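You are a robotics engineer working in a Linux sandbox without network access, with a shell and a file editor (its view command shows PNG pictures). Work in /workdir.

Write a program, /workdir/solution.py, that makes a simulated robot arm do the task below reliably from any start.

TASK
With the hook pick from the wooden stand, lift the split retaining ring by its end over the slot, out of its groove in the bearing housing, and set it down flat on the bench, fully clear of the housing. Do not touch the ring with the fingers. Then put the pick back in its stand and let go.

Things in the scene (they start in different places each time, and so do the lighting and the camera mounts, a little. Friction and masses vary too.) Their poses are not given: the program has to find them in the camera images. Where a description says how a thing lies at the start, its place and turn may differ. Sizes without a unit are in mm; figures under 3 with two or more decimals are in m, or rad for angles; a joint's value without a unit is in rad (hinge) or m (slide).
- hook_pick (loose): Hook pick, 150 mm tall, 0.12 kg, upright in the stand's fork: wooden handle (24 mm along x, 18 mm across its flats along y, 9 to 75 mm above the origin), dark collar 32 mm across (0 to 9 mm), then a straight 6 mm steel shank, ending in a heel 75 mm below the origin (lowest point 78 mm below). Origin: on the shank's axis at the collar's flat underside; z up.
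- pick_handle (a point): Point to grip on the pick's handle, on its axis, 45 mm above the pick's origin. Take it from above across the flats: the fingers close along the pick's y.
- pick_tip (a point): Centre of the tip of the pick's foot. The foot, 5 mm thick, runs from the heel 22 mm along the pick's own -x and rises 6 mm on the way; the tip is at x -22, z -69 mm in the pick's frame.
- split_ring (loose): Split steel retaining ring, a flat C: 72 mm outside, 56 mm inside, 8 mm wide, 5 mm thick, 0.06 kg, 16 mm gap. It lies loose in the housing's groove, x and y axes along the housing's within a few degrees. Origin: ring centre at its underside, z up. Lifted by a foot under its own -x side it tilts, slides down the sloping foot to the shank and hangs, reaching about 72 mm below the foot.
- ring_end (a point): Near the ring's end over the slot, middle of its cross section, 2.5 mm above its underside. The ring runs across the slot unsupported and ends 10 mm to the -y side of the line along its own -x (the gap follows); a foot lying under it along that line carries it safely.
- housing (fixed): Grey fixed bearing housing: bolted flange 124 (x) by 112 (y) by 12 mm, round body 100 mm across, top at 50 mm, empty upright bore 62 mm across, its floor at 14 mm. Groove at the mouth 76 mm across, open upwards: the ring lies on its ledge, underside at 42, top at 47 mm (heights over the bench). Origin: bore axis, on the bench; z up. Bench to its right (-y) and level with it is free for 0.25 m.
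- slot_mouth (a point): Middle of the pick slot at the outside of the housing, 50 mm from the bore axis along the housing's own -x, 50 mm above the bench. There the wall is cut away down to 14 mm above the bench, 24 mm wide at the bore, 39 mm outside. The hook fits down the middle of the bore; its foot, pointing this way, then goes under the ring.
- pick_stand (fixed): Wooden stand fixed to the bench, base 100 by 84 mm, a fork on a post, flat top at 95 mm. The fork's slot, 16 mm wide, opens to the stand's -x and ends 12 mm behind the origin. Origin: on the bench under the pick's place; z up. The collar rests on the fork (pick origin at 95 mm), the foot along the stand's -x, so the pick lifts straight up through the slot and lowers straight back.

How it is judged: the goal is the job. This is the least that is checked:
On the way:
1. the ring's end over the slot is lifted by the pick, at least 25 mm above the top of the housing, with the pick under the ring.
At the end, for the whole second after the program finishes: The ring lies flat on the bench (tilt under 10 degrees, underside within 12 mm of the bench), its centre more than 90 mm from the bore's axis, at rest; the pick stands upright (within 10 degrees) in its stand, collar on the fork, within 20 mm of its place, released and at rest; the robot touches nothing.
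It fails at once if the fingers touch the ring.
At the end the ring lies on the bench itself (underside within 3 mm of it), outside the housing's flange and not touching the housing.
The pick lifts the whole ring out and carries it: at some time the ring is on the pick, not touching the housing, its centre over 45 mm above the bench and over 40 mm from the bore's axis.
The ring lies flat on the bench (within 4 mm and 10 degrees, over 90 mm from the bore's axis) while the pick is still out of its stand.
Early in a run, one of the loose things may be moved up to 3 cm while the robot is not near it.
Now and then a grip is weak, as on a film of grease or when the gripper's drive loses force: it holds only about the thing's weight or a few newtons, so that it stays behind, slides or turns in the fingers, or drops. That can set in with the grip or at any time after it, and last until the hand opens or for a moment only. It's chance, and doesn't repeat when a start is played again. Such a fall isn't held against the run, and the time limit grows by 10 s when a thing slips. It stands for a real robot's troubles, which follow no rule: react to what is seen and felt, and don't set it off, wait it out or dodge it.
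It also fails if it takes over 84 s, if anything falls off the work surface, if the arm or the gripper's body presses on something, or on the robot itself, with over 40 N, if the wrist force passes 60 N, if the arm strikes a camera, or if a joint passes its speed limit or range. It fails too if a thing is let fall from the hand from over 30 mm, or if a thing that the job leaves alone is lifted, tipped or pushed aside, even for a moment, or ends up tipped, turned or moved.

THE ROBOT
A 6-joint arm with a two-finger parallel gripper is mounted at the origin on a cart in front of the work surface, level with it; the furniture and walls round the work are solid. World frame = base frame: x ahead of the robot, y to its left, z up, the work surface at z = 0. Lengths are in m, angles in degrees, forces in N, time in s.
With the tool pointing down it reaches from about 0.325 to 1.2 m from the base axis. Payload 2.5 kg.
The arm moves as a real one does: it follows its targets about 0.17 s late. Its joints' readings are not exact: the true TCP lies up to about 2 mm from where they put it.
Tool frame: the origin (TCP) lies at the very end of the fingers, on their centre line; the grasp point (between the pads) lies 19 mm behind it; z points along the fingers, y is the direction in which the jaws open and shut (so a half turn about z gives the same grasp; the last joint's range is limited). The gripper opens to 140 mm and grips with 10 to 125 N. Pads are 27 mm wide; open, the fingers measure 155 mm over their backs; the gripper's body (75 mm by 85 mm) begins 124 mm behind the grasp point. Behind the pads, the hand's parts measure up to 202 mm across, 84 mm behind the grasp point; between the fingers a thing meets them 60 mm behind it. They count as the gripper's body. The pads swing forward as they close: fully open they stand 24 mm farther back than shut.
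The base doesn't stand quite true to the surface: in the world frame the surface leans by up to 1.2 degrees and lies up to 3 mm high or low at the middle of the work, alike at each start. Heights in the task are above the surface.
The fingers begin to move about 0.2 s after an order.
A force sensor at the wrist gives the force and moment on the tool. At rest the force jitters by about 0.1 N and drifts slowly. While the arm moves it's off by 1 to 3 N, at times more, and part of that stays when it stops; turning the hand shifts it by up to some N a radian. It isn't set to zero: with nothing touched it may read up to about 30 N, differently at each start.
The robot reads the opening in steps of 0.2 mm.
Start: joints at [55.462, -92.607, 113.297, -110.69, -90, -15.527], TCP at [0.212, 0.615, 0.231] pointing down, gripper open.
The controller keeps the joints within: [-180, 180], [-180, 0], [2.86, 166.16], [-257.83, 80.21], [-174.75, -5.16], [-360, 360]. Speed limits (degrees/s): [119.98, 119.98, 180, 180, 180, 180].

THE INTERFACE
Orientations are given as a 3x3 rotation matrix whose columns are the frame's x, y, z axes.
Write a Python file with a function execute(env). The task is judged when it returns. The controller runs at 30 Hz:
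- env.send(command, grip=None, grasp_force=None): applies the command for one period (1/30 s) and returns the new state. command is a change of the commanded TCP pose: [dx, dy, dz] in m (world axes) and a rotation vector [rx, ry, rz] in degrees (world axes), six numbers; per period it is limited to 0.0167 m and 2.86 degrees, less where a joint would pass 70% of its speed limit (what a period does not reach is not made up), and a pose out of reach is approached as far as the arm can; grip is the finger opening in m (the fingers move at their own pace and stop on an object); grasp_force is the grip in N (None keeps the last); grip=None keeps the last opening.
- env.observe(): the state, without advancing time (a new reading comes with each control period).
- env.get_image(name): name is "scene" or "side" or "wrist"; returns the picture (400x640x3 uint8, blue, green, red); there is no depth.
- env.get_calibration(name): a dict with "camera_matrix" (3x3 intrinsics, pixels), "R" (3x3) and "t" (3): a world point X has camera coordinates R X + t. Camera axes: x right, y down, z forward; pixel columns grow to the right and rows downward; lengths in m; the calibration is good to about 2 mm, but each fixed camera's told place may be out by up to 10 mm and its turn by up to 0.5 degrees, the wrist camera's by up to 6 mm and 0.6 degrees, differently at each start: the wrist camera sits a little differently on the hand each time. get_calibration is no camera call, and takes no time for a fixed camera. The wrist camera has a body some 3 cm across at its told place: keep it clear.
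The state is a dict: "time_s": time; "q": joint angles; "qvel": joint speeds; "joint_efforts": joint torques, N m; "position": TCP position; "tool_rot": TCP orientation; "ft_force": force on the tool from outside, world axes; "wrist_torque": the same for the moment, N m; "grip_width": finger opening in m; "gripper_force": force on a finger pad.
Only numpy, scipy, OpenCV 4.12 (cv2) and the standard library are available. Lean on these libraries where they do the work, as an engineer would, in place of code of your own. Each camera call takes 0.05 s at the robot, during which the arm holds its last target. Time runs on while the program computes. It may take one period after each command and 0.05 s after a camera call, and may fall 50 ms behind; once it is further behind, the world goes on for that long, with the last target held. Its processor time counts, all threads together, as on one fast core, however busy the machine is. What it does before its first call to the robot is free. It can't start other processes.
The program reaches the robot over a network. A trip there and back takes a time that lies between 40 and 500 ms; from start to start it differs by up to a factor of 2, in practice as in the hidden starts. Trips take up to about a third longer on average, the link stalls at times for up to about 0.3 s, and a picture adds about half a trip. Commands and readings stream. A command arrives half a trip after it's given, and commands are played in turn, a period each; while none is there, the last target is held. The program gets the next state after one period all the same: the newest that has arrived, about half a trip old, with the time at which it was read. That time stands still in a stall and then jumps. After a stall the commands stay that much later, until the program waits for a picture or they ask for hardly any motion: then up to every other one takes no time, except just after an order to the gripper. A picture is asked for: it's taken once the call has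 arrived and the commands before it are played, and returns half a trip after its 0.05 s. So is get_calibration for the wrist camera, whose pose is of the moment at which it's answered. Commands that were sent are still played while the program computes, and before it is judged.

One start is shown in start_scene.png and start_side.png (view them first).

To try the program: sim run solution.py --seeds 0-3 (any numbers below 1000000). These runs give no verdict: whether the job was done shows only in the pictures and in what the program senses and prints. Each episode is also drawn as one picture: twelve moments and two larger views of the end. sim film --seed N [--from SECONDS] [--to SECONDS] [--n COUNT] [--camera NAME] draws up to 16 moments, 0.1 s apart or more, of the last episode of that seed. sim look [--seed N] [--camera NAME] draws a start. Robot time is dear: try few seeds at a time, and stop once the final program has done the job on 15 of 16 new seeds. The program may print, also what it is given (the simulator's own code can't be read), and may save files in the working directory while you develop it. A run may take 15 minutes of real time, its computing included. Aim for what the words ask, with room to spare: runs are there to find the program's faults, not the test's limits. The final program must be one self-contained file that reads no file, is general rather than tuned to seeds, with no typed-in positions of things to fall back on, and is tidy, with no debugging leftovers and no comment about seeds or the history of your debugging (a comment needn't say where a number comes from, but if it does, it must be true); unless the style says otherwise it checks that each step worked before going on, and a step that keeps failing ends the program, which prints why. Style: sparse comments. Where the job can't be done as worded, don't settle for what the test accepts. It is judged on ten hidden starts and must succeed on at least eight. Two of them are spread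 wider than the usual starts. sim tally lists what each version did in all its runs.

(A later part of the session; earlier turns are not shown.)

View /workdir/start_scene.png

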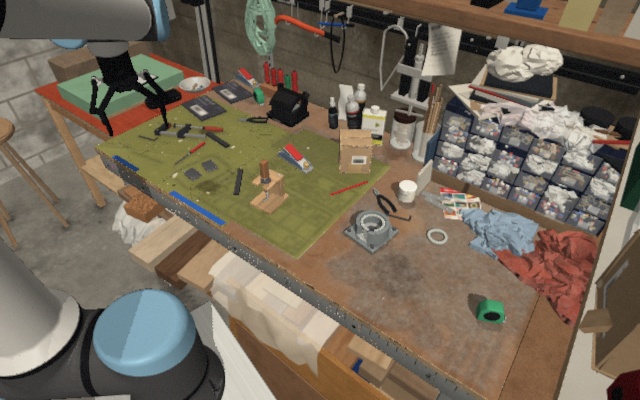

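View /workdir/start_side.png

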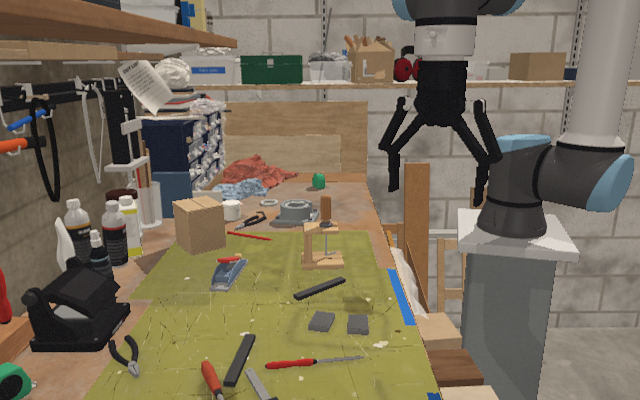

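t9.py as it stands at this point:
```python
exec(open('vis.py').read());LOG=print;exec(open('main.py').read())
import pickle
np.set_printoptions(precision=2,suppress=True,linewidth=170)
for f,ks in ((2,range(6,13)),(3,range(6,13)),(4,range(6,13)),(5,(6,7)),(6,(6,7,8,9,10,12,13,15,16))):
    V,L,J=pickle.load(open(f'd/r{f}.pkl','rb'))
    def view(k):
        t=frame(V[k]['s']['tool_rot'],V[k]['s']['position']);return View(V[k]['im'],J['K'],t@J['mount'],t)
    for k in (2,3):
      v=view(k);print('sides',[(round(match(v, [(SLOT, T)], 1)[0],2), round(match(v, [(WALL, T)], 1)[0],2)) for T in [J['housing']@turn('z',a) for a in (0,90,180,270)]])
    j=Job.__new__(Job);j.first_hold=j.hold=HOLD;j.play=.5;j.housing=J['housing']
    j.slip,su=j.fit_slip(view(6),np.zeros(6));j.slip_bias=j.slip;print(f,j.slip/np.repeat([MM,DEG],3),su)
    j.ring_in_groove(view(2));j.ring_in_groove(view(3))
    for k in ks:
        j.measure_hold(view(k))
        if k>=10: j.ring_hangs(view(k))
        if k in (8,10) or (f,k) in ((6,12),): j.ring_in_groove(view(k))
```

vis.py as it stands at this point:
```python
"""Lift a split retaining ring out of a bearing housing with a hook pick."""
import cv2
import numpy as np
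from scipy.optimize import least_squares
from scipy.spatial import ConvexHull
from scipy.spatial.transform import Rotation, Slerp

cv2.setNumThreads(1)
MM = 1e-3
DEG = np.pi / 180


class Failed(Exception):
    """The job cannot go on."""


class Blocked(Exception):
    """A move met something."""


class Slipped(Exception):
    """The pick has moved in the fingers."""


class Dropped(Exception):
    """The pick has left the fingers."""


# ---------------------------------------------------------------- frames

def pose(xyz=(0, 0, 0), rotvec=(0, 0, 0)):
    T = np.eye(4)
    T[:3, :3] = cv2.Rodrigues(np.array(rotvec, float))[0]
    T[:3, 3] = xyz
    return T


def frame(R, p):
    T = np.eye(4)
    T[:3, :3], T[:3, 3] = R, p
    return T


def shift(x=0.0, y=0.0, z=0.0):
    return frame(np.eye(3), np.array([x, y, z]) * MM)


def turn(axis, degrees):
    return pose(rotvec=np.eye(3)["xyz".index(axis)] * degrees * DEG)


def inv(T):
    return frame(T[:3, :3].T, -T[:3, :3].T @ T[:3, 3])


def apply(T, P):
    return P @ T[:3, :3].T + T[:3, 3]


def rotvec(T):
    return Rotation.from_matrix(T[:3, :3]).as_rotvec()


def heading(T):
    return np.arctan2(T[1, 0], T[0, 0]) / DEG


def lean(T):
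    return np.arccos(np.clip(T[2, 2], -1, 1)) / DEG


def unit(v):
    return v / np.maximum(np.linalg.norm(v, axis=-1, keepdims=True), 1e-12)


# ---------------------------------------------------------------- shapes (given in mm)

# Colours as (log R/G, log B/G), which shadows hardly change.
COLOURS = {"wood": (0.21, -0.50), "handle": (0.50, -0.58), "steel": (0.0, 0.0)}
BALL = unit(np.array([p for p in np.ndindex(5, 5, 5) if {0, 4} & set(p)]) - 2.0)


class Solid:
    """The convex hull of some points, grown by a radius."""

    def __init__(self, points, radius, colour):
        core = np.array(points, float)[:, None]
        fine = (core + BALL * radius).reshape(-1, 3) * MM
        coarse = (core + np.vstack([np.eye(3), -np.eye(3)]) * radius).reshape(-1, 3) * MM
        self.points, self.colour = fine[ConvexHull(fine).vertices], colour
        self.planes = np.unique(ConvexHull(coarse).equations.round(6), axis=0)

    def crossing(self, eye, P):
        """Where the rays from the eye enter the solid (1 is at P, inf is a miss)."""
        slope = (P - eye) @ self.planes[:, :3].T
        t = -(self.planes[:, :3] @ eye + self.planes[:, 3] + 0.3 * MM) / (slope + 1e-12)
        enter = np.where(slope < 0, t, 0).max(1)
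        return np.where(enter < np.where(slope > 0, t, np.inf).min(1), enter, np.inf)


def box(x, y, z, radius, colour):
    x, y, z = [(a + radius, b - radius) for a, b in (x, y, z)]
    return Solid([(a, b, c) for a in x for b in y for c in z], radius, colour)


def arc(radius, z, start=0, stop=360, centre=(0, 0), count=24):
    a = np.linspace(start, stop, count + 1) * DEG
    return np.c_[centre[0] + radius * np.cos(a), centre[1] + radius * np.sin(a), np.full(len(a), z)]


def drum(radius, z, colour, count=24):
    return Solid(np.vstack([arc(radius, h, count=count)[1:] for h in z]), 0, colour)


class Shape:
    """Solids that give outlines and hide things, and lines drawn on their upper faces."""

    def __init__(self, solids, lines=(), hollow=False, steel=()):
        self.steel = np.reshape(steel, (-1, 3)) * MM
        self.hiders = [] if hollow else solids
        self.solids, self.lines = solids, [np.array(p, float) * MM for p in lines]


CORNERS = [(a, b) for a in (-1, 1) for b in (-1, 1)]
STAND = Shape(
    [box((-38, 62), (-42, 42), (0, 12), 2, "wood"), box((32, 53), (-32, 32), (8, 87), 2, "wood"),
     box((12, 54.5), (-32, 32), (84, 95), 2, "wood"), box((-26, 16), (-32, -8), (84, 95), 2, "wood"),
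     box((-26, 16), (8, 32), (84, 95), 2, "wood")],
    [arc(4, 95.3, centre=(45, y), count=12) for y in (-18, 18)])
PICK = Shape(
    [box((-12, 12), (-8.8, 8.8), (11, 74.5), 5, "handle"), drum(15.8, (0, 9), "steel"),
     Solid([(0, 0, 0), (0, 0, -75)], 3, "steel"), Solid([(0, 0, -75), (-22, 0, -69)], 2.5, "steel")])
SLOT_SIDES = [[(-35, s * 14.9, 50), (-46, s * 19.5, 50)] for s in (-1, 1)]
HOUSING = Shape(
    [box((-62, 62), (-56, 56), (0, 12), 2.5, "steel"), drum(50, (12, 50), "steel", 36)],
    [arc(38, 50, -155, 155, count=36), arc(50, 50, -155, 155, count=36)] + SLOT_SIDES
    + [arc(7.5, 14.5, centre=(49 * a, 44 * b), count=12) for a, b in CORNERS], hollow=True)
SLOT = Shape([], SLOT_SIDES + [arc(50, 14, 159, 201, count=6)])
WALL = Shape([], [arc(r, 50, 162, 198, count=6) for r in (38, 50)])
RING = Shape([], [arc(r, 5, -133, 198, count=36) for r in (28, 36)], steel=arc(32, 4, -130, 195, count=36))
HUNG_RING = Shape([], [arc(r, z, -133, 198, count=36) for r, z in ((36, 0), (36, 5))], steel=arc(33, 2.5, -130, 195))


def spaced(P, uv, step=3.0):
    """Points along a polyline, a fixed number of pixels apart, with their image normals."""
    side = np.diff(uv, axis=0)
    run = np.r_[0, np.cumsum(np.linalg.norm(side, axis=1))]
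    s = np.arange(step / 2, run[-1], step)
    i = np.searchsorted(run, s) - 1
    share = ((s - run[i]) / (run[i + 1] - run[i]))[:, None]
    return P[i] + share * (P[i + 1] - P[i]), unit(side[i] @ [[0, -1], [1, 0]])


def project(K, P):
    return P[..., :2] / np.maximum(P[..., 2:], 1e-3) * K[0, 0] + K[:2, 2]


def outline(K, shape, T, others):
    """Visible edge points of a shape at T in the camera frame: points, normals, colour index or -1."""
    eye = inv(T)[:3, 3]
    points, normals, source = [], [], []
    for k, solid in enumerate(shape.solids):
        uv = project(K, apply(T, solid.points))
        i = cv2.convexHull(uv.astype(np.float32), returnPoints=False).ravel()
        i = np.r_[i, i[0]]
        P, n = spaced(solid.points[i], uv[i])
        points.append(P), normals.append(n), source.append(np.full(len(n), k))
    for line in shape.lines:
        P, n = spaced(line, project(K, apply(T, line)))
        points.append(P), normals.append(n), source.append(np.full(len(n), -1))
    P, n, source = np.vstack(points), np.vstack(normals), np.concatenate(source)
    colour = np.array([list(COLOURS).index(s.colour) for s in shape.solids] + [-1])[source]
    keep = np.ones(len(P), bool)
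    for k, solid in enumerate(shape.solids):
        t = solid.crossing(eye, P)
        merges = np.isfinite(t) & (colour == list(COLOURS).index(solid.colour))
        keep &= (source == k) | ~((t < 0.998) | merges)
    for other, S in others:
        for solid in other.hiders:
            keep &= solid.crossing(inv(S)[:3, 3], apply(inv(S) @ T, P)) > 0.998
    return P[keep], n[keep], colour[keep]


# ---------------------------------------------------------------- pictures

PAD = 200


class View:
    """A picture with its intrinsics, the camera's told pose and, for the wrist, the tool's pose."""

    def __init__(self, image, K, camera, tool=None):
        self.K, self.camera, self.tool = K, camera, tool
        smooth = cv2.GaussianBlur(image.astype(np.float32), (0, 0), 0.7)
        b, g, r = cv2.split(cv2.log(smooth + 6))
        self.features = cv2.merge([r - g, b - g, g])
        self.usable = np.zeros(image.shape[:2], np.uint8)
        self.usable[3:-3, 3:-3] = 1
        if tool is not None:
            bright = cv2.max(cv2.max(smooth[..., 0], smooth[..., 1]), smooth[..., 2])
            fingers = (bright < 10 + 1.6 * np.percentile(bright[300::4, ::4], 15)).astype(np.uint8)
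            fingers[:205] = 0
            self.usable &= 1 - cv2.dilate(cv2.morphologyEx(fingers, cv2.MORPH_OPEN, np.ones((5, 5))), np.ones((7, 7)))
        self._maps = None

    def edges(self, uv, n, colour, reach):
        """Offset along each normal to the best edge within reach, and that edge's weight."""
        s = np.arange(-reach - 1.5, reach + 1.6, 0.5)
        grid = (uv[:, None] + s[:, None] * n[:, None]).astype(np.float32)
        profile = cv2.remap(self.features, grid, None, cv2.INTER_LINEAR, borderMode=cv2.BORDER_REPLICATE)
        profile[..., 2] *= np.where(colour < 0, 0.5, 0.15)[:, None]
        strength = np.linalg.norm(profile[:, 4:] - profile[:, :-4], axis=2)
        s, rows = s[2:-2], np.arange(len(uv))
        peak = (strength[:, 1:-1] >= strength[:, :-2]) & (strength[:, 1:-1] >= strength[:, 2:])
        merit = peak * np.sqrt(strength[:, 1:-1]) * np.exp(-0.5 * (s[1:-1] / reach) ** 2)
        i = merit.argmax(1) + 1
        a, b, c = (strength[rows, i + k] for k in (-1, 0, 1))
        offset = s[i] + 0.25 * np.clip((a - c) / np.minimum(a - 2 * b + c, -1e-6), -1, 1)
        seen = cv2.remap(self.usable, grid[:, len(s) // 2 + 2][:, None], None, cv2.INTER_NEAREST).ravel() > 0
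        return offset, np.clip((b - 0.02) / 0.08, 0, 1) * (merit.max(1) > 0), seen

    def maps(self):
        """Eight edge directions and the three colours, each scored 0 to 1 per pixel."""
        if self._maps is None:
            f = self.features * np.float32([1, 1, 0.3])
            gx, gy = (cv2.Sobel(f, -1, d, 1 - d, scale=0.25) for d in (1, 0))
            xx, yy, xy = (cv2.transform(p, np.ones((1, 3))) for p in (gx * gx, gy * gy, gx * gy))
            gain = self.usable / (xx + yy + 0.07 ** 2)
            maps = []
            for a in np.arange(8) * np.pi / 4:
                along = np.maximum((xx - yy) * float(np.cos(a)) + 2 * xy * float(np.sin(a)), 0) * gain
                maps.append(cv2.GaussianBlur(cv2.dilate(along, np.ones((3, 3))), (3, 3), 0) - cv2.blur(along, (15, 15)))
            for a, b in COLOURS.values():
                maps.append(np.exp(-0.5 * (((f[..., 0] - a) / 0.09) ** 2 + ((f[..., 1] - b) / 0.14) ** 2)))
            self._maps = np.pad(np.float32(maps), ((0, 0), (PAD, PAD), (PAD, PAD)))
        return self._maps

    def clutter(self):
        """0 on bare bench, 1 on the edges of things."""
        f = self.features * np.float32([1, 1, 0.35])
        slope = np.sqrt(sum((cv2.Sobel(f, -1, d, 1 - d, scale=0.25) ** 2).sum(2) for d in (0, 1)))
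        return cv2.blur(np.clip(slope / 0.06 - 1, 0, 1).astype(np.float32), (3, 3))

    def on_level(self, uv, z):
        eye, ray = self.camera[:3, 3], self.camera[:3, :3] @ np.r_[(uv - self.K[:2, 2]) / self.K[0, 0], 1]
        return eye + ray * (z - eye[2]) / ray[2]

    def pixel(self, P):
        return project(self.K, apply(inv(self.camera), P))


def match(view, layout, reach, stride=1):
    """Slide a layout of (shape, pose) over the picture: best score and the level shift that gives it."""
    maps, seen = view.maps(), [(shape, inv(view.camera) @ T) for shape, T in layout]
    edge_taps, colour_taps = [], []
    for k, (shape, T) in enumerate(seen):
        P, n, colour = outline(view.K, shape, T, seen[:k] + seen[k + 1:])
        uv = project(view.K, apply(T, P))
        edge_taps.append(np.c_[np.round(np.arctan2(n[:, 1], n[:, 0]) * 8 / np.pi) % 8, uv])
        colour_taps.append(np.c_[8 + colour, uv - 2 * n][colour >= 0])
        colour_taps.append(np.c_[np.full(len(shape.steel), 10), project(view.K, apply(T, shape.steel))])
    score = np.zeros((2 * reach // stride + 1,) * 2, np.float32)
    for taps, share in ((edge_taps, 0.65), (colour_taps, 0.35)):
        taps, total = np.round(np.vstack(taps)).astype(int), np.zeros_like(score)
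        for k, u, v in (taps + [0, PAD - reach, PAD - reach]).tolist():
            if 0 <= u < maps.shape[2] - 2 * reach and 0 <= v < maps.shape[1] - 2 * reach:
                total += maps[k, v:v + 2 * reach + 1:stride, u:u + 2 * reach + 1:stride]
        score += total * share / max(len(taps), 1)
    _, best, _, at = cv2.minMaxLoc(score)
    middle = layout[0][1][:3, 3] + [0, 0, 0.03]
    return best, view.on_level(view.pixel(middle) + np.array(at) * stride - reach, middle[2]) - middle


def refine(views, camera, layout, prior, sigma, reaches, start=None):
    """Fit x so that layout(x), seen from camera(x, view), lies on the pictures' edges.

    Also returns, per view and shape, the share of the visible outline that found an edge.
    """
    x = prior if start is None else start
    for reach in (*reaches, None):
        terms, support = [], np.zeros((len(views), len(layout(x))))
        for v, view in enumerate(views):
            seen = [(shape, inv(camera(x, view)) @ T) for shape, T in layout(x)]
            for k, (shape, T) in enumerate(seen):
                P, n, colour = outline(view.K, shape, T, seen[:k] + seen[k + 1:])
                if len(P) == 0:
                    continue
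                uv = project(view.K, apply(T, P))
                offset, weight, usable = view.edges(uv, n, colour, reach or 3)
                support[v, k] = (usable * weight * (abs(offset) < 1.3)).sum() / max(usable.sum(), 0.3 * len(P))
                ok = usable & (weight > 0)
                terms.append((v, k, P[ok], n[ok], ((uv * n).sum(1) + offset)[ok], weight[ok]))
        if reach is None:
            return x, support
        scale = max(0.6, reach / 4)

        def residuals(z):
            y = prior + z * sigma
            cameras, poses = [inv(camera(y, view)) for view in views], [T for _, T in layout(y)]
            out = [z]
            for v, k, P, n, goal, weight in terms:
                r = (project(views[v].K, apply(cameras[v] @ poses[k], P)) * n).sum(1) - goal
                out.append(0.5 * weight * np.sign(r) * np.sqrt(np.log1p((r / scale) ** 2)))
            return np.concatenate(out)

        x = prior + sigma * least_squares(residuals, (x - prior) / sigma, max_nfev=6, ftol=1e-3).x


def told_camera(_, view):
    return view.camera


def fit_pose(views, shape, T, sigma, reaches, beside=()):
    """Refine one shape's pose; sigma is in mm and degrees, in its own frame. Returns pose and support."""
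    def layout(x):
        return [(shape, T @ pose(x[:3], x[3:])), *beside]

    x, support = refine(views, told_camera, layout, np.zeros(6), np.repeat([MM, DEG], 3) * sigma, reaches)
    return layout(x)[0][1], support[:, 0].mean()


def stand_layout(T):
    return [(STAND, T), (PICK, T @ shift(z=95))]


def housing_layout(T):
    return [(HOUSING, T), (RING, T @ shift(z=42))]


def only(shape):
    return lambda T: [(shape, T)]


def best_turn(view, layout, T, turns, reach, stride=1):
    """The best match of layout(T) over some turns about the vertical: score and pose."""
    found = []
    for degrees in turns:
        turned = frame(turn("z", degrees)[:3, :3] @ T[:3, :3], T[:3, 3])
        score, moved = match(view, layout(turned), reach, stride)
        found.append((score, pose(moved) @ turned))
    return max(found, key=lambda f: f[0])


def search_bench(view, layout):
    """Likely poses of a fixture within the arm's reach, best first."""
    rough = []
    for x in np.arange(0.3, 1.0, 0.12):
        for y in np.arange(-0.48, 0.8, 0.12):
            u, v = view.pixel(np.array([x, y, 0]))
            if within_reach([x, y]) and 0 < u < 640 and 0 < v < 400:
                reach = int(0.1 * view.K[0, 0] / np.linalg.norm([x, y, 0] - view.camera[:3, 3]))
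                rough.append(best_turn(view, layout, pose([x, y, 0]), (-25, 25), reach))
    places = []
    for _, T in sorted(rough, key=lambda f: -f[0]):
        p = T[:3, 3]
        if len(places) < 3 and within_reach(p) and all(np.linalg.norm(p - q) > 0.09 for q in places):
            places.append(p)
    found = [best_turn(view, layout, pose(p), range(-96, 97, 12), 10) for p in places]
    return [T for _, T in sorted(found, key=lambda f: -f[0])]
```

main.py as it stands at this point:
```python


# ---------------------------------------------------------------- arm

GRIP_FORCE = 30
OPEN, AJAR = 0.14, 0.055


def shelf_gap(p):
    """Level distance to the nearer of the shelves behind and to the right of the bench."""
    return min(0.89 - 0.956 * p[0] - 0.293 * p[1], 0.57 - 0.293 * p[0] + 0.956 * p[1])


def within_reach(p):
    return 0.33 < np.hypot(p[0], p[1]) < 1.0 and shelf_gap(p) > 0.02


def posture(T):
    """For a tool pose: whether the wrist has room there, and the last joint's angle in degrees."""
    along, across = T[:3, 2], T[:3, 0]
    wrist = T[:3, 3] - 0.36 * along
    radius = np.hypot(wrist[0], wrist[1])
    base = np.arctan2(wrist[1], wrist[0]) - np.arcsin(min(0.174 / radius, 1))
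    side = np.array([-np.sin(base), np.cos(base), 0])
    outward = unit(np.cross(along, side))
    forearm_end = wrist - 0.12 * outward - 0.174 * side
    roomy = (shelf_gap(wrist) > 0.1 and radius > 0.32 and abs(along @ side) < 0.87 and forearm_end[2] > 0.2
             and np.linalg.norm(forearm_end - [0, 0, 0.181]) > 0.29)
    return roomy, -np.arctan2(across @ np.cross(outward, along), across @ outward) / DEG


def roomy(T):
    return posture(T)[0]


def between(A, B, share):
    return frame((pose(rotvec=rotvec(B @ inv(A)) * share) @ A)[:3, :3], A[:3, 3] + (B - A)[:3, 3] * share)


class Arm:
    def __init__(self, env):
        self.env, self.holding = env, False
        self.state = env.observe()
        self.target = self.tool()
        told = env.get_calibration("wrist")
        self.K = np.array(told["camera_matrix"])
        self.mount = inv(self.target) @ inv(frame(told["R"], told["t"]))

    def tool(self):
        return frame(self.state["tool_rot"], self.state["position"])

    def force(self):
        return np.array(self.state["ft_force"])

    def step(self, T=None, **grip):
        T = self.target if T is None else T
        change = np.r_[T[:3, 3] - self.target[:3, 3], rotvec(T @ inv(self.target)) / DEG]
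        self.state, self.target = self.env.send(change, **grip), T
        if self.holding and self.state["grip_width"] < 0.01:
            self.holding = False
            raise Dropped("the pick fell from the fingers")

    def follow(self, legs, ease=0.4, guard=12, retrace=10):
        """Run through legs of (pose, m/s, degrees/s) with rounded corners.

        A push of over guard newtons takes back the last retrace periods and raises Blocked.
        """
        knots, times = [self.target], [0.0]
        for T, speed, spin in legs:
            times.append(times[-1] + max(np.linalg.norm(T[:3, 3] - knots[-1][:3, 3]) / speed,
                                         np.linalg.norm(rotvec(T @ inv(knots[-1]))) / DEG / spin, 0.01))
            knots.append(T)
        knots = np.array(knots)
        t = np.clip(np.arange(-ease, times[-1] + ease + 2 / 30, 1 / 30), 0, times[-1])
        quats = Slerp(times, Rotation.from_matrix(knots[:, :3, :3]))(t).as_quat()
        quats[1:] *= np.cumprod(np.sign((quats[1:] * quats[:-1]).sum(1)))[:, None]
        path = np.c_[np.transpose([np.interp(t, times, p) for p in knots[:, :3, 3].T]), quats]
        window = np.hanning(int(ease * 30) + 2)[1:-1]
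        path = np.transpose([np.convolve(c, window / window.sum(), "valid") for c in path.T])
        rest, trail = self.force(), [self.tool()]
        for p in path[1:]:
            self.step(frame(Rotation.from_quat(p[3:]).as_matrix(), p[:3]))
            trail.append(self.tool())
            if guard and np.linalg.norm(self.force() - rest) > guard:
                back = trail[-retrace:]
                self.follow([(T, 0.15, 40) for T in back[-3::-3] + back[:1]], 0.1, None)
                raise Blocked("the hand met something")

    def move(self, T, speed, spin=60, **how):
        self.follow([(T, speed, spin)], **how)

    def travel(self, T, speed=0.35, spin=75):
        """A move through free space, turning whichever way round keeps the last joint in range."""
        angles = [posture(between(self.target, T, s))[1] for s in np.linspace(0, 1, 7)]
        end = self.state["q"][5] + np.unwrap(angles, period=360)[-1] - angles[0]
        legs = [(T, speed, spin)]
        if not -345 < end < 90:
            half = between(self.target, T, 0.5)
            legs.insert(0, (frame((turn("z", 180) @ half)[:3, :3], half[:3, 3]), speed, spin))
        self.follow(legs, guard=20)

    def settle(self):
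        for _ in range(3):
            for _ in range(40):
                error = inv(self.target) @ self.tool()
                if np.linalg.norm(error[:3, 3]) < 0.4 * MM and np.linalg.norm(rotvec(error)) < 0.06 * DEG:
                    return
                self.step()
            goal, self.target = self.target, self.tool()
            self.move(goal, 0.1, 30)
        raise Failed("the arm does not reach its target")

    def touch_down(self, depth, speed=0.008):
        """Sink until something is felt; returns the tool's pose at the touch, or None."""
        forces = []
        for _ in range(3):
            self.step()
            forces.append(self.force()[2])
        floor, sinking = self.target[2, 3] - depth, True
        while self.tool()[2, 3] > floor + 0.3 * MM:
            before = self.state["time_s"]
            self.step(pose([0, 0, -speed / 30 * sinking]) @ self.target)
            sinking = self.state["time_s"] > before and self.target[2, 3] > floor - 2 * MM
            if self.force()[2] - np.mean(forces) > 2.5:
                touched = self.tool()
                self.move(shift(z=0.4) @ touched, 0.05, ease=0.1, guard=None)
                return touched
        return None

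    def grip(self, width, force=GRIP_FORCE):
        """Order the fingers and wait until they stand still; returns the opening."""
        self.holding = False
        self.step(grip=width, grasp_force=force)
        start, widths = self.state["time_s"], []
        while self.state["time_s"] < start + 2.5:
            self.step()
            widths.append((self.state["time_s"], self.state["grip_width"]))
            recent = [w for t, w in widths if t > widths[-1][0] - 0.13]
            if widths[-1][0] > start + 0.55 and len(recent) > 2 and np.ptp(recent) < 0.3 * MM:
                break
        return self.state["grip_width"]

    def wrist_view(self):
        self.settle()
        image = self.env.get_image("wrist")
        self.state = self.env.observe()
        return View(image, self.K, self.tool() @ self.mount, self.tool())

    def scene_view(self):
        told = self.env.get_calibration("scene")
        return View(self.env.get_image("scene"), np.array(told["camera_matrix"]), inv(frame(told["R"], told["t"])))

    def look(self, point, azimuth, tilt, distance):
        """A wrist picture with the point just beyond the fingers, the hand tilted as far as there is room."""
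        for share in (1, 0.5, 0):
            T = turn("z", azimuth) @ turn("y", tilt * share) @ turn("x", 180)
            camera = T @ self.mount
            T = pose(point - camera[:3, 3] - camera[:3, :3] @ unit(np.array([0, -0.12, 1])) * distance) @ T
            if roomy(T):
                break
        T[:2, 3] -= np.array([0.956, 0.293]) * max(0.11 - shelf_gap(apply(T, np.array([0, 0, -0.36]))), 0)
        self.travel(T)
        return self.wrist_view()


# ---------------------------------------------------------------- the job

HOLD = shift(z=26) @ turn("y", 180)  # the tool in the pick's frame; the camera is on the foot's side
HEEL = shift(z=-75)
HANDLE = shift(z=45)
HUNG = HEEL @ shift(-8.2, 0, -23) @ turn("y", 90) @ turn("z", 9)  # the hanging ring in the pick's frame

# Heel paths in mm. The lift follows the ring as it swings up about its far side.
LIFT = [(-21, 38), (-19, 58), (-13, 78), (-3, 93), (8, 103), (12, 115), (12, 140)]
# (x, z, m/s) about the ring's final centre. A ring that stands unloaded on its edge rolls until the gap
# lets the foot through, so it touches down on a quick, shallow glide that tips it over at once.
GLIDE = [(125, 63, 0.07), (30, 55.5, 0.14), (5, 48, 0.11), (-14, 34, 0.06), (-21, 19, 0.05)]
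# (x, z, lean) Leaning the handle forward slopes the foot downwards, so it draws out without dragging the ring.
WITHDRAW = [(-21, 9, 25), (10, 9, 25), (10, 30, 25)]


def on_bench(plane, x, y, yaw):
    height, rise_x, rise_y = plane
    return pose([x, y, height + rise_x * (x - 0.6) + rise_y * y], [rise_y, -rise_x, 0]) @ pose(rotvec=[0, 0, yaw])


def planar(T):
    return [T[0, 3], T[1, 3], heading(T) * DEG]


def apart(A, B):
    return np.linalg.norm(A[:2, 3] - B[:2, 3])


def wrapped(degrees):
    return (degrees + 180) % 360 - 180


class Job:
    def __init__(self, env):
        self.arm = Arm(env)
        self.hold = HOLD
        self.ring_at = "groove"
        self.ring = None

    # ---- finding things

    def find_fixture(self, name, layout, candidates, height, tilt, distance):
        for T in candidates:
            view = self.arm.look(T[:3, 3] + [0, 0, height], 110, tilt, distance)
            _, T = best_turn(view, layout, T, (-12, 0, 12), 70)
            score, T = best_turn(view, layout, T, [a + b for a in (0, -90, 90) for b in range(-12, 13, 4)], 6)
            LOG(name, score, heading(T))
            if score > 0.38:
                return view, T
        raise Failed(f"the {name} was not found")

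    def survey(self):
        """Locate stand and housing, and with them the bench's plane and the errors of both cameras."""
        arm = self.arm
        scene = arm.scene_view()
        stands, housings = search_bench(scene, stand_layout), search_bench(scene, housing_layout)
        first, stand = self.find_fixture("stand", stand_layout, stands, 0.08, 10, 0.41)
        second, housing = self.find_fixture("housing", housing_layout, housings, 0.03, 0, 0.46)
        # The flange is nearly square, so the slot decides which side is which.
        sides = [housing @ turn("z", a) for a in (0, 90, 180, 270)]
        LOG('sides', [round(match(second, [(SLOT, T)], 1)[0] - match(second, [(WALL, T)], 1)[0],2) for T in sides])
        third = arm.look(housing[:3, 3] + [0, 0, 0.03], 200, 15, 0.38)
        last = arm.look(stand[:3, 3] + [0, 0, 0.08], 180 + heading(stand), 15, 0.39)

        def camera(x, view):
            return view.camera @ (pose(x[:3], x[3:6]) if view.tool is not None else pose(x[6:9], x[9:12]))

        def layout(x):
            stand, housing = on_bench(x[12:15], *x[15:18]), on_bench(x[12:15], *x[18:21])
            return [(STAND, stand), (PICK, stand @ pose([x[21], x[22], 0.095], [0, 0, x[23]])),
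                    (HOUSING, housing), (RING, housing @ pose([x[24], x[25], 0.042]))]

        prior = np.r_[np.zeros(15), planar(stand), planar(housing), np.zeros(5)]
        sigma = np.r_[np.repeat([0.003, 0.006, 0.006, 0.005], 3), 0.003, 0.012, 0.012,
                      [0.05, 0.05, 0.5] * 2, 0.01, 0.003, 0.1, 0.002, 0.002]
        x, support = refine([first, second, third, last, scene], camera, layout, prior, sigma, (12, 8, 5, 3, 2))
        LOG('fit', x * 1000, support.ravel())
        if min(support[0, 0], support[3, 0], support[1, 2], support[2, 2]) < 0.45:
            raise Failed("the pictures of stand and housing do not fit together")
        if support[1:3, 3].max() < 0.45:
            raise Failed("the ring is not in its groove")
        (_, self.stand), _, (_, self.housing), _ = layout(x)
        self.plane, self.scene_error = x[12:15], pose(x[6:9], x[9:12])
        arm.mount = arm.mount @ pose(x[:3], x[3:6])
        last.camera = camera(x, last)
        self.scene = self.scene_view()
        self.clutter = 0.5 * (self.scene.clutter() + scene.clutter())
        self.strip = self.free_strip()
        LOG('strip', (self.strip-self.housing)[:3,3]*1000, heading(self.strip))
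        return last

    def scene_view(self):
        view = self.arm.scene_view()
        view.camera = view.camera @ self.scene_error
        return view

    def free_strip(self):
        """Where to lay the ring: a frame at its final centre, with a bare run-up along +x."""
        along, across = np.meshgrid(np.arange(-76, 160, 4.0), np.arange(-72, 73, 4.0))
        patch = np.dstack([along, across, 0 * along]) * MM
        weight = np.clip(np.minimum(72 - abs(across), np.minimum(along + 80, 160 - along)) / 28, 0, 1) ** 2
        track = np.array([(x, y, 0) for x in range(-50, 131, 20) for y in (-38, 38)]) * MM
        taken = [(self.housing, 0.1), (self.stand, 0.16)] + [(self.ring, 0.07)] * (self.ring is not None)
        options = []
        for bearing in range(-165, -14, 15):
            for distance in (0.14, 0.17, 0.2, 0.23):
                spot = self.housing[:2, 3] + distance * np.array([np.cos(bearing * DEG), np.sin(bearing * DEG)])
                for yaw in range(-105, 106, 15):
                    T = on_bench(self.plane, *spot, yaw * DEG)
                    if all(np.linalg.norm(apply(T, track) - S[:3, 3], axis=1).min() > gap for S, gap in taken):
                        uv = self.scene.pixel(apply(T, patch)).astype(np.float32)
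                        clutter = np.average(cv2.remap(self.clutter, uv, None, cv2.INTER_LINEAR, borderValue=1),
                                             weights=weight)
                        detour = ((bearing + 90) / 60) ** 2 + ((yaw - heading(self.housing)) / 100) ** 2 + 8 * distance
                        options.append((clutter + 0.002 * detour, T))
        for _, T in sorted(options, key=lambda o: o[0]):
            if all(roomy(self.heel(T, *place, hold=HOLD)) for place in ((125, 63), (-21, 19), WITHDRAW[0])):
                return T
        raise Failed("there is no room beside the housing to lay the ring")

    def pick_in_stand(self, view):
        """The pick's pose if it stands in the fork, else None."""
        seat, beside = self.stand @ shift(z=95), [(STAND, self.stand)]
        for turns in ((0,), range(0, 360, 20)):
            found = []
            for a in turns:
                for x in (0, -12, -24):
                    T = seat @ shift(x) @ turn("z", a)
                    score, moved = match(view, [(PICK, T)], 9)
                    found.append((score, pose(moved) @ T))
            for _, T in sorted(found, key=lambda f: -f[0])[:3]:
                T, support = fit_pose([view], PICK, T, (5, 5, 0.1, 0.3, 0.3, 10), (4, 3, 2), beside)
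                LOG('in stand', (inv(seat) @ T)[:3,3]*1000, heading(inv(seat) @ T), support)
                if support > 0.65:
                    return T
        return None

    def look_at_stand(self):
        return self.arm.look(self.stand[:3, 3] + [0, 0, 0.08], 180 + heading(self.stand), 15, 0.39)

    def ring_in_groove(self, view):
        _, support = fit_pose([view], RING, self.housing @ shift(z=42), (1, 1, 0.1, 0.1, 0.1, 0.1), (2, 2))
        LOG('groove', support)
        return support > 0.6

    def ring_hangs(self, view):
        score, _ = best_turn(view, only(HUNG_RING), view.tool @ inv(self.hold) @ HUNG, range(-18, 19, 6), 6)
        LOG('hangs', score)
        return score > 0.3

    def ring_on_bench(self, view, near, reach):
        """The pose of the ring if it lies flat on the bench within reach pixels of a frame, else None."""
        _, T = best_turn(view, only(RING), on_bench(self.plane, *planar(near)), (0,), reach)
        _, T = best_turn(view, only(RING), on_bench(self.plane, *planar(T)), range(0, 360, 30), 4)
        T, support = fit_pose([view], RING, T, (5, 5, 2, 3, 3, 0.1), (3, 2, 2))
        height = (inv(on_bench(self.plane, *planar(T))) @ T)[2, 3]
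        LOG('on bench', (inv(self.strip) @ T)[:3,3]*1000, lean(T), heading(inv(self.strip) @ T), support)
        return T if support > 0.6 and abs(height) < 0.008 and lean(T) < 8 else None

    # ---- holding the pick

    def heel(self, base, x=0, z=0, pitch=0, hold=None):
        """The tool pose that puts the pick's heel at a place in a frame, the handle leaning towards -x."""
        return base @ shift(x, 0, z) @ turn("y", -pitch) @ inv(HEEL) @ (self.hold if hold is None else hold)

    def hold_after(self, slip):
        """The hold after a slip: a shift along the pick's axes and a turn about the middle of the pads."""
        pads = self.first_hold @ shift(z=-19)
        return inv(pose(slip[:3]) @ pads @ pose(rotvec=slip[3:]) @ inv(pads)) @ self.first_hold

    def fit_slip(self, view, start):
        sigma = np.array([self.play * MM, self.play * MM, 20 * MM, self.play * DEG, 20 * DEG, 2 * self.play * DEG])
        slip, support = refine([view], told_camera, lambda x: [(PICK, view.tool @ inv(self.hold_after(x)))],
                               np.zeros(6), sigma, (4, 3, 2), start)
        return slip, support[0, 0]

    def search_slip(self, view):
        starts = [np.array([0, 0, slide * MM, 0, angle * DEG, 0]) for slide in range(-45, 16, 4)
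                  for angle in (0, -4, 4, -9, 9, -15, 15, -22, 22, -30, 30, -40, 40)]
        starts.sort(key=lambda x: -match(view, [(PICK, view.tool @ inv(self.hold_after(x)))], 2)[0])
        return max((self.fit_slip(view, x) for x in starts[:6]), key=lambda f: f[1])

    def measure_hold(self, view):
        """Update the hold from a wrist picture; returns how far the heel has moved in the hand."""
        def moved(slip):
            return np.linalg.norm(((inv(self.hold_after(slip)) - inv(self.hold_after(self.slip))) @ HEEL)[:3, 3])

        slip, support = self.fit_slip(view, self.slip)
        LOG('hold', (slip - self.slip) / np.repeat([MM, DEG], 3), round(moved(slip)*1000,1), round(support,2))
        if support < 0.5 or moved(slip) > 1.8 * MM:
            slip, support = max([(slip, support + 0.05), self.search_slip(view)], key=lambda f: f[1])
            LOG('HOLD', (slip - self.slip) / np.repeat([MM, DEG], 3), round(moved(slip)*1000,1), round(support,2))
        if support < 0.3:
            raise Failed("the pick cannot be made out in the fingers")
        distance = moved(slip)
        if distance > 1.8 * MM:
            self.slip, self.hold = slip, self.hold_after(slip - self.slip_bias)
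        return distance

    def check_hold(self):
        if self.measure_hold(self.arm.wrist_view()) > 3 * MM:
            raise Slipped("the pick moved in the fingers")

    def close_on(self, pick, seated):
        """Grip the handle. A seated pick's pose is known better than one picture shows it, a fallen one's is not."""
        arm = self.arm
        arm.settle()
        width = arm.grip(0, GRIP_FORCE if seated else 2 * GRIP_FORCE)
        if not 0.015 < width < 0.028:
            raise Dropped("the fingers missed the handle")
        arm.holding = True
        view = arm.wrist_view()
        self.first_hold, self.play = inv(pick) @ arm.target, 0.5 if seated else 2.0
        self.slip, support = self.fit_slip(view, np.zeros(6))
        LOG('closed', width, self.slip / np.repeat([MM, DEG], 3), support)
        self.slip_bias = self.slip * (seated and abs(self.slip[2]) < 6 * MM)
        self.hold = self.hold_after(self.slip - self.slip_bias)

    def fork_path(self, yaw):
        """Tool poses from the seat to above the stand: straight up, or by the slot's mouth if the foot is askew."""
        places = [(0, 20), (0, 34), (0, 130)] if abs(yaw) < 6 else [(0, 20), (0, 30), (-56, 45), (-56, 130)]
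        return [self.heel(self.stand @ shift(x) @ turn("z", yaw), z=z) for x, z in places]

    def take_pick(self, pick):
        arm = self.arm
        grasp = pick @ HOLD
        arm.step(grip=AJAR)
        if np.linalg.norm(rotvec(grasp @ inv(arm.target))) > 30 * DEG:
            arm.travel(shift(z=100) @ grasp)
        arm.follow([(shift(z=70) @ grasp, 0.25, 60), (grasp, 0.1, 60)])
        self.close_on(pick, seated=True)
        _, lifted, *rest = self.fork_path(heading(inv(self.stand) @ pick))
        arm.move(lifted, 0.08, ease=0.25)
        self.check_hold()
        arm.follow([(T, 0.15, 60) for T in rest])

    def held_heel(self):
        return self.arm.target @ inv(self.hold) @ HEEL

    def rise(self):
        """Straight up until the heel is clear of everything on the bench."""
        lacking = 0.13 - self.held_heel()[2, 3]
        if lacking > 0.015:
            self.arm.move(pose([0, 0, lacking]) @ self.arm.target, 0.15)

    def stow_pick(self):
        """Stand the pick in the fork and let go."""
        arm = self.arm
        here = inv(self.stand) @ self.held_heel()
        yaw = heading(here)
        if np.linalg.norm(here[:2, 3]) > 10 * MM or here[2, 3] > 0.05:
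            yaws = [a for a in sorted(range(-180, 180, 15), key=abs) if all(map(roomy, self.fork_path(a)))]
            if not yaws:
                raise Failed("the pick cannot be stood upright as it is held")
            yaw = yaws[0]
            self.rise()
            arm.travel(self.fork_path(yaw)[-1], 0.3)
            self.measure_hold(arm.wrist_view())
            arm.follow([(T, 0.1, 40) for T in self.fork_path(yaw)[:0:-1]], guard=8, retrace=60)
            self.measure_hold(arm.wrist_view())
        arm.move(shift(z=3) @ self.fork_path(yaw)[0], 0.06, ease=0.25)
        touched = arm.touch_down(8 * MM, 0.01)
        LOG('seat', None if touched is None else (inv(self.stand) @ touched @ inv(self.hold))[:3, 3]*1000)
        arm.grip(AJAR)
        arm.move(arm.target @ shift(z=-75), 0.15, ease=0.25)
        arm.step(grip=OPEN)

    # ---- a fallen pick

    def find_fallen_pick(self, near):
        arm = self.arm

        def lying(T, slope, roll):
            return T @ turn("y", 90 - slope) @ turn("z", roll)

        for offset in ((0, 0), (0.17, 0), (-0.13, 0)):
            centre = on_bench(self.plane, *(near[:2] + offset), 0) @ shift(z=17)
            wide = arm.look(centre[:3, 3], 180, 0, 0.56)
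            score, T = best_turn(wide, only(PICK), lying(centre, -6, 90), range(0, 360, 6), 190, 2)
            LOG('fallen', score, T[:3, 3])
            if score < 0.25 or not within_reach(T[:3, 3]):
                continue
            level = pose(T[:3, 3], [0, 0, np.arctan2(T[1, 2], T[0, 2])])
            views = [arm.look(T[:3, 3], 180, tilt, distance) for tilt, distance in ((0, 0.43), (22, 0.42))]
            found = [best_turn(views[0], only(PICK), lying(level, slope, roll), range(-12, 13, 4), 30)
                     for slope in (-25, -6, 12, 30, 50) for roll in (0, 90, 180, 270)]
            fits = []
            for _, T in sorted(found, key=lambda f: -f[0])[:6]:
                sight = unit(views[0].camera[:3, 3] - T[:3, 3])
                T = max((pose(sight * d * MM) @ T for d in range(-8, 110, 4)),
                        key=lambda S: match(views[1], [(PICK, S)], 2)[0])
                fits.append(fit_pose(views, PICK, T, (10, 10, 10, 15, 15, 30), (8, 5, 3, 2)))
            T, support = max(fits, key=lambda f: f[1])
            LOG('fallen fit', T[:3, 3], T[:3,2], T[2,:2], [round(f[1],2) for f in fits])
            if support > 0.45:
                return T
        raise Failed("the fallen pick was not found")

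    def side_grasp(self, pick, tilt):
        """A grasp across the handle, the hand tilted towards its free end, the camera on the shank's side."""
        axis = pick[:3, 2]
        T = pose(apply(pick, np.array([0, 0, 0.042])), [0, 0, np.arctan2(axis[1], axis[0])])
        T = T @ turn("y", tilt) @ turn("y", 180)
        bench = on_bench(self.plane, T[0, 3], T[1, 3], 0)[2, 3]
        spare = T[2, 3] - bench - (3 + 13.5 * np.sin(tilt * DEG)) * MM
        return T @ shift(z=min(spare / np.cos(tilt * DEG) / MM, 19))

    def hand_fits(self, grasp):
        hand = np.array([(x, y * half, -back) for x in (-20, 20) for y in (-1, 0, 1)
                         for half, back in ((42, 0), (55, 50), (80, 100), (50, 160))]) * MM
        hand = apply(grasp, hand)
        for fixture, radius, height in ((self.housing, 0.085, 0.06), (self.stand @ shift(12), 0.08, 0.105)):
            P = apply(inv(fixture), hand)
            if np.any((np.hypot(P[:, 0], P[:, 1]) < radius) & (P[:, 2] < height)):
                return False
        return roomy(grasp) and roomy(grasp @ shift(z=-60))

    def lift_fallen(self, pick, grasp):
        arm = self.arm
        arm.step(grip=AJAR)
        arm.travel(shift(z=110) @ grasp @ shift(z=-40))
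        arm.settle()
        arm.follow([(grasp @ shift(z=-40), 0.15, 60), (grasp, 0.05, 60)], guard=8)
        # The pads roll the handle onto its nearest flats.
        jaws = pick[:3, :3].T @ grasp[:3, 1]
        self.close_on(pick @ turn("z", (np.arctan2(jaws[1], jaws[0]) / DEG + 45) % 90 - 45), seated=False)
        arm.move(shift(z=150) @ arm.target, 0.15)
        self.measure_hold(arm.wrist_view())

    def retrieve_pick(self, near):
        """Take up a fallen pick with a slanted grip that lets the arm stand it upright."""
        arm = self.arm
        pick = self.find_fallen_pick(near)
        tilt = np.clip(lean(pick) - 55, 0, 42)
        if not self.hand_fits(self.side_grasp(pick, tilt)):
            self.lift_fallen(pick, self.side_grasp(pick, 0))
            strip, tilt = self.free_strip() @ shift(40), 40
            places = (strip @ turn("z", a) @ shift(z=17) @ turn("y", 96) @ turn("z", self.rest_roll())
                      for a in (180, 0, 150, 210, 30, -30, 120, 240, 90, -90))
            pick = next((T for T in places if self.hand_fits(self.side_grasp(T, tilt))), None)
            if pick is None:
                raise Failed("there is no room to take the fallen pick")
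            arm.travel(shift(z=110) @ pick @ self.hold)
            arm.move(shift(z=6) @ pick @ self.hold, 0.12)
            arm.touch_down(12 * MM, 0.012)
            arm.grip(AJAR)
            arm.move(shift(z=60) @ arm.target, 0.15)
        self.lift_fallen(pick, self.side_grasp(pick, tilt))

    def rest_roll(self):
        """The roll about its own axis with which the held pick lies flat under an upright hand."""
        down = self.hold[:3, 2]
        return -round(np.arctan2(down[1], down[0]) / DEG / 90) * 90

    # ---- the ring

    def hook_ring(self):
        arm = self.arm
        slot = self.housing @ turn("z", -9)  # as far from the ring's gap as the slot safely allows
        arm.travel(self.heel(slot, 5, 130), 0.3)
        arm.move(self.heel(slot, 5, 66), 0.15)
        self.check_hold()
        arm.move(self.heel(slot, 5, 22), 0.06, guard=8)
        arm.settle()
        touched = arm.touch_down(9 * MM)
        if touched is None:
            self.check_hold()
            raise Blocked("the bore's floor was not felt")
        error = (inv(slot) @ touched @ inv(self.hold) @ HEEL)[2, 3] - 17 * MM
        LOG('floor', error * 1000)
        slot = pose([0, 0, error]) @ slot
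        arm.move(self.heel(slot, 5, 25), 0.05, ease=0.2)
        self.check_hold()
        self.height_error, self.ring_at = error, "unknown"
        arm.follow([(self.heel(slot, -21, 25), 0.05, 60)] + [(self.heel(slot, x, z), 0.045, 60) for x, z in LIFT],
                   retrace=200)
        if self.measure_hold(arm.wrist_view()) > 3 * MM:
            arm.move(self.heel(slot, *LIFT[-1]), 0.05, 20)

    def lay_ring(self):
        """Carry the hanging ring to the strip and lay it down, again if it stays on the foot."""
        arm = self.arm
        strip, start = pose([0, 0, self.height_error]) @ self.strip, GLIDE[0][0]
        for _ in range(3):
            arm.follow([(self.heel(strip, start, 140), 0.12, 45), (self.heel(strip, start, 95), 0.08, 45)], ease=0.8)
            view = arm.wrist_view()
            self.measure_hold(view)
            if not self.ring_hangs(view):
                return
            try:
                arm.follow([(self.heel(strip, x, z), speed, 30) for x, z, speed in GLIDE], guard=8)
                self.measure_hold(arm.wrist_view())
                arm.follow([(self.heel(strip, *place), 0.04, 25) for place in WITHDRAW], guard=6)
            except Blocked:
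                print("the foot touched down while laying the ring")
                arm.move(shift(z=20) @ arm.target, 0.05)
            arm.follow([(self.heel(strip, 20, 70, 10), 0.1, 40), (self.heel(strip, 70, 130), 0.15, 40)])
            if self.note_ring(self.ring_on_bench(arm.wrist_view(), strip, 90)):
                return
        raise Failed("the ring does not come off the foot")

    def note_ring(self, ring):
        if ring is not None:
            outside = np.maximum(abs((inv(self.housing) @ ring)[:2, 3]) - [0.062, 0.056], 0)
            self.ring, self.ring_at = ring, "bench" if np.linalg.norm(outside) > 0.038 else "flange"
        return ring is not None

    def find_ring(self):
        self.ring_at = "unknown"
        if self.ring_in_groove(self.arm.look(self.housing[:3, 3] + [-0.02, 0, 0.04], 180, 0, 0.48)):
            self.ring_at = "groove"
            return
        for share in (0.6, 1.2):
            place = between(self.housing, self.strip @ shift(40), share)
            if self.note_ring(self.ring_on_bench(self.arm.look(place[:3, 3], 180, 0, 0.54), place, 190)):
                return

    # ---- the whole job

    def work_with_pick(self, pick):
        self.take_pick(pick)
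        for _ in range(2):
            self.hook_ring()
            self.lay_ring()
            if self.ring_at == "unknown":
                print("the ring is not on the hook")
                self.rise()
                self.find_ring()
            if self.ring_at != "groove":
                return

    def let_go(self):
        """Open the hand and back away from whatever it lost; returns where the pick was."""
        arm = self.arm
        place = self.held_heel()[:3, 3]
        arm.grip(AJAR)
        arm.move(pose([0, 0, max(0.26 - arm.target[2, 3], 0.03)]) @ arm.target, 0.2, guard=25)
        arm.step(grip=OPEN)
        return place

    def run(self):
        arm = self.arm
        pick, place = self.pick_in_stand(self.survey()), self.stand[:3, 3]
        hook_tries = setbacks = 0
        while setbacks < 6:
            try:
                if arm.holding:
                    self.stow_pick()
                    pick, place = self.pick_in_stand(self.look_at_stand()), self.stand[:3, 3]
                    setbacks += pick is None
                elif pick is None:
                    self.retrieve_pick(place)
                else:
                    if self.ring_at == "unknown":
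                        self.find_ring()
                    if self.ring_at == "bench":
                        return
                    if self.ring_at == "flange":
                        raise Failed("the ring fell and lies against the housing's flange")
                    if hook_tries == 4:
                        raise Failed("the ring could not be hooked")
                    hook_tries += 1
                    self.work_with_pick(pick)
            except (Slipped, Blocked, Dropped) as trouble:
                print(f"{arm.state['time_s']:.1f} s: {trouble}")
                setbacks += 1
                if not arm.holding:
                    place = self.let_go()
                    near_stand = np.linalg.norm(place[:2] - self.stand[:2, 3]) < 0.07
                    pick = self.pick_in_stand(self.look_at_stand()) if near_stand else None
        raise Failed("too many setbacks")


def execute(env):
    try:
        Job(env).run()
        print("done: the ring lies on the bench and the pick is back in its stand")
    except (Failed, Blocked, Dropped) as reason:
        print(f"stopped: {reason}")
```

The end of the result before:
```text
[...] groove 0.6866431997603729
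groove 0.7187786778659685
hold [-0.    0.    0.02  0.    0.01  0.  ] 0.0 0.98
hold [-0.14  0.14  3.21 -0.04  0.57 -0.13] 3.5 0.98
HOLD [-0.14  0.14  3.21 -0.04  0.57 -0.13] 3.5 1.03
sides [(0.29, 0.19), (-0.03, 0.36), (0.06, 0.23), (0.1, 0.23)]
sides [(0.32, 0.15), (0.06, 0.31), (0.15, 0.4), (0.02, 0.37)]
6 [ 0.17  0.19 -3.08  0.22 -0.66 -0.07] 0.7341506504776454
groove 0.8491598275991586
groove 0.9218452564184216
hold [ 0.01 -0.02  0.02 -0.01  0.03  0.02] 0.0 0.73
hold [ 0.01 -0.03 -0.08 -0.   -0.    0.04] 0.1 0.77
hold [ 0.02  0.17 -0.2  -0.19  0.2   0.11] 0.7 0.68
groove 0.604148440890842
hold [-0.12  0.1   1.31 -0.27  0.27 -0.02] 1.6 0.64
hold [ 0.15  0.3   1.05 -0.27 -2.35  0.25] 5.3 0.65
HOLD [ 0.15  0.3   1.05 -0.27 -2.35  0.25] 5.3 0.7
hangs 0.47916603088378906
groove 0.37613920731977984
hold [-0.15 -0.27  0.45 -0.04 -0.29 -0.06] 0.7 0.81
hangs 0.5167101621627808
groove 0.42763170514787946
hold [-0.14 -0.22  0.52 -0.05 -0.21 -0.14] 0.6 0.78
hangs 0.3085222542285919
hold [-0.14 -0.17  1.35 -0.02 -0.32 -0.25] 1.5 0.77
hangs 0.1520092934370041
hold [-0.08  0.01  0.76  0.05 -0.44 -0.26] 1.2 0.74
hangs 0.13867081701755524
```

```bash
cd /workdir; python3 - <<'E'
s=open('vis.py').read()
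s=s.replace('''        merit = peak * np.sqrt(strength[:, 1:-1]) * np.exp(-0.5 * (s[1:-1] / reach) ** 2)
''','''        inside = likeness(profile[:, 1:-5], np.array(list(COLOURS.values()))[colour, None], 1.5)
        inside[colour < 0] = 1
        merit = peak * np.sqrt(strength[:, 1:-1]) * (0.1 + inside) * np.exp(-0.5 * (s[1:-1] / reach) ** 2)
''')
s=s.replace('''            for a, b in COLOURS.values():
                maps.append(np.exp(-0.5 * (((f[..., 0] - a) / 0.09) ** 2 + ((f[..., 1] - b) / 0.14) ** 2)))
''','''            maps += [likeness(f, np.float32(c)) for c in COLOURS.values()]
''')
s=s.replace('''PAD = 200

''','''PAD = 200


def likeness(features, colour, slack=1.0):
    red, blue = (features[..., 0] - colour[..., 0]) / 0.09, (features[..., 1] - colour[..., 1]) / 0.14
    return np.exp(-0.5 * (red ** 2 + blue ** 2) / slack ** 2)

''')
open('vis.py','w').write(s)
s=open('main.py').read()
a=s.index("        # The flange is nearly square");b=s.index("        last = arm.look")
s=s[:a]+'''        third = arm.look(housing[:3, 3] + [0, 0, 0.03], 200, 15, 0.38)
        # The flange is nearly square, so the slot decides which side is which.
        placed = [(second, housing), (third, best_turn(third, housing_layout, housing, (0,), 16)[1])]
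        side = max((0, 90, 180, 270), key=lambda a: sum(
            match(view, [(SLOT, T @ turn("z", a))], 1)[0] - match(view, [(WALL, T @ turn("z", a))], 1)[0]
            for view, T in placed))
        LOG('side', side)
        housing = housing @ turn("z", side)
'''+s[b:]
s=s.replace("        return support > 0.6\n","        return support > 0.55\n").replace("return score > 0.3\n","return score > 0.35\n")
open('main.py','w').write(s)
E
python3 t9.py | grep -iv -e hangs -e groove -e sides
python3 - <<'E'
import pickle,numpy as np
exec(open('/workdir/vis.py').read())
for f in (2,3,4,6):
    V,L,J=pickle.load(open(f'/workdir/d/r{f}.pkl','rb'));t=frame(V[4]['s']['tool_rot'],V[4]['s']['position']);v=View(V[4]['im'],J['K'],t@J['mount'],t)
    print(f,[np.round(v.features[tuple(np.int32(v.pixel(apply(J[k],np.array(p)*MM)))[::-1])],2) for k,p in (('stand',(0,0,170)),('stand',(-12,0,140)),('stand',(-15,22,95)),('stand',(-30,-20,12)),('stand',(-14,0,104)))])
E
```

```text
2 [ 0.12 -0.16 -2.76  0.16 -0.35  0.29] 0.924070676167806
hold [-0.01 -0.01  0.05 -0.01 -0.01  0.03] 0.1 0.92
hold [ 0.01  0.    0.42 -0.08  0.16 -0.24] 0.5 0.97
hold [-0.09  0.04  0.19  0.    0.05 -0.21] 0.3 0.67
hold [-0.1   0.11  0.28 -0.05 -0.01 -0.26] 0.4 0.64
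hold [-0.04  0.15  0.09 -0.08 -0.04 -0.13] 0.3 0.62
hold [-0.01  0.24 -0.04 -0.1  -0.09 -0.16] 0.5 0.82
hold [-0.    0.23 -0.06 -0.16  0.03 -0.13] 0.6 0.88
3 [ 0.17  0.06 -3.09  0.09 -0.29 -0.01] 1.0
hold [-0. -0.  0. -0. -0.  0.] 0.0 1.0
hold [-0.02  0.01  0.04  0.01 -0.02  0.05] 0.0 0.98
hold [-0.09 -0.01  0.08 -0.06 -0.08 -0.09] 0.2 0.83
hold [-0.13 -0.02  0.3  -0.08 -0.18  0.05] 0.4 0.54
hold [-0.1   0.04  0.09 -0.17 -0.16  0.04] 0.5 0.55
hold [-0.06  0.11 -0.11 -0.17 -0.17 -0.05] 0.6 0.79
hold [-0.01  0.1  -0.27 -0.15  0.03  0.07] 0.5 1.0
4 [ 0.14 -0.1  -2.    0.1  -0.73  0.24] 1.0
hold [-0.01 -0.    0.03 -0.02 -0.01 -0.02] 0.0 0.98
hold [-0.07 -0.08  0.15  0.   -0.15 -0.05] 0.3 0.97
hold [-0.05  0.05  0.04 -0.03  0.16 -0.06] 0.4 0.84
hold [-0.16 -0.16  0.35  0.1  -0.36 -0.23] 0.8 0.58
hold [-0.04  0.21  0.13 -0.11 -0.15 -0.23] 0.5 0.56
hold [-0.03  0.1   0.08 -0.02 -0.15 -0.04] 0.3 0.84
hold [-0.02  0.11  0.33 -0.07  0.06 -0.15] 0.4 0.9
5 [ 0.1   0.02 -4.08  0.16 -0.15 -0.07] 0.9833333333333333
hold [-0.    0.    0.02  0.    0.01  0.  ] 0.0 0.98
hold [ 0.   -0.    0.05  0.03  0.02  0.01] 0.1 1.0
6 [ 0.17  0.18 -3.1   0.22 -0.66 -0.07] 0.7220706565707338
hold [ 0.02 -0.01  0.03 -0.    0.02  0.01] 0.0 0.72
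hold [ 0.02 -0.03 -0.1  -0.    0.01  0.05] 0.1 0.75
hold [ 0.01  0.17 -0.16 -0.18  0.2   0.12] 0.7 0.68
hold [-0.11  0.15  1.33 -0.25  0.38 -0.04] 1.7 0.67
hold [ 0.14  0.3   1.08 -0.27 -2.36  0.25] 5.3 0.64
HOLD [ 0.14  0.3   1.08 -0.27 -2.36  0.25] 5.3 0.69
hold [-0.13 -0.23  0.39 -0.02 -0.27 -0.08] 0.6 0.81
hold [-0.14 -0.22  0.52 -0.06 -0.21 -0.14] 0.6 0.78
hold [-0.13 -0.15  1.34 -0.01 -0.32 -0.25] 1.5 0.77
hold [-0.09  0.    0.81  0.05 -0.43 -0.24] 1.2 0.75
2 [array([ 0.42, -0.64,  4.59], dtype=float32), array([ 0.36, -0.57,  4.13], dtype=float32), array([ 0.24, -0.5 ,  4.59], dtype=float32), array([ 0.19, -0.49,  5.11], dtype=float32), array([ 0.08, -0.13,  4.38], dtype=float32)]
3 [array([ 0.36, -0.61,  4.69], dtype=float32), array([ 0.37, -0.54,  3.9 ], dtype=float32), array([ 0.21, -0.42,  4.52], dtype=float32), array([ 0.22, -0.39,  4.39], dtype=float32), array([-0.01,  0.  ,  3.75], dtype=float32)]
4 [array([ 0.39, -0.64,  4.1 ], dtype=float32), array([ 0.38, -0.59,  3.94], dtype=float32), array([ 0.2 , -0.43,  5.05], dtype=float32), array([ 0.2 , -0.44,  5.04], dtype=float32), array([-0.02,  0.03,  4.34], dtype=float32)]
6 [array([ 0.36, -0.6 ,  4.73], dtype=float32), array([ 0.33, -0.55,  4.09], dtype=float32), array([ 0.08, -0.38,  5.16], dtype=float32), array([ 0.2 , -0.41,  4.96], dtype=float32), array([ 0.01, -0.12,  4.22], dtype=float32)]
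```

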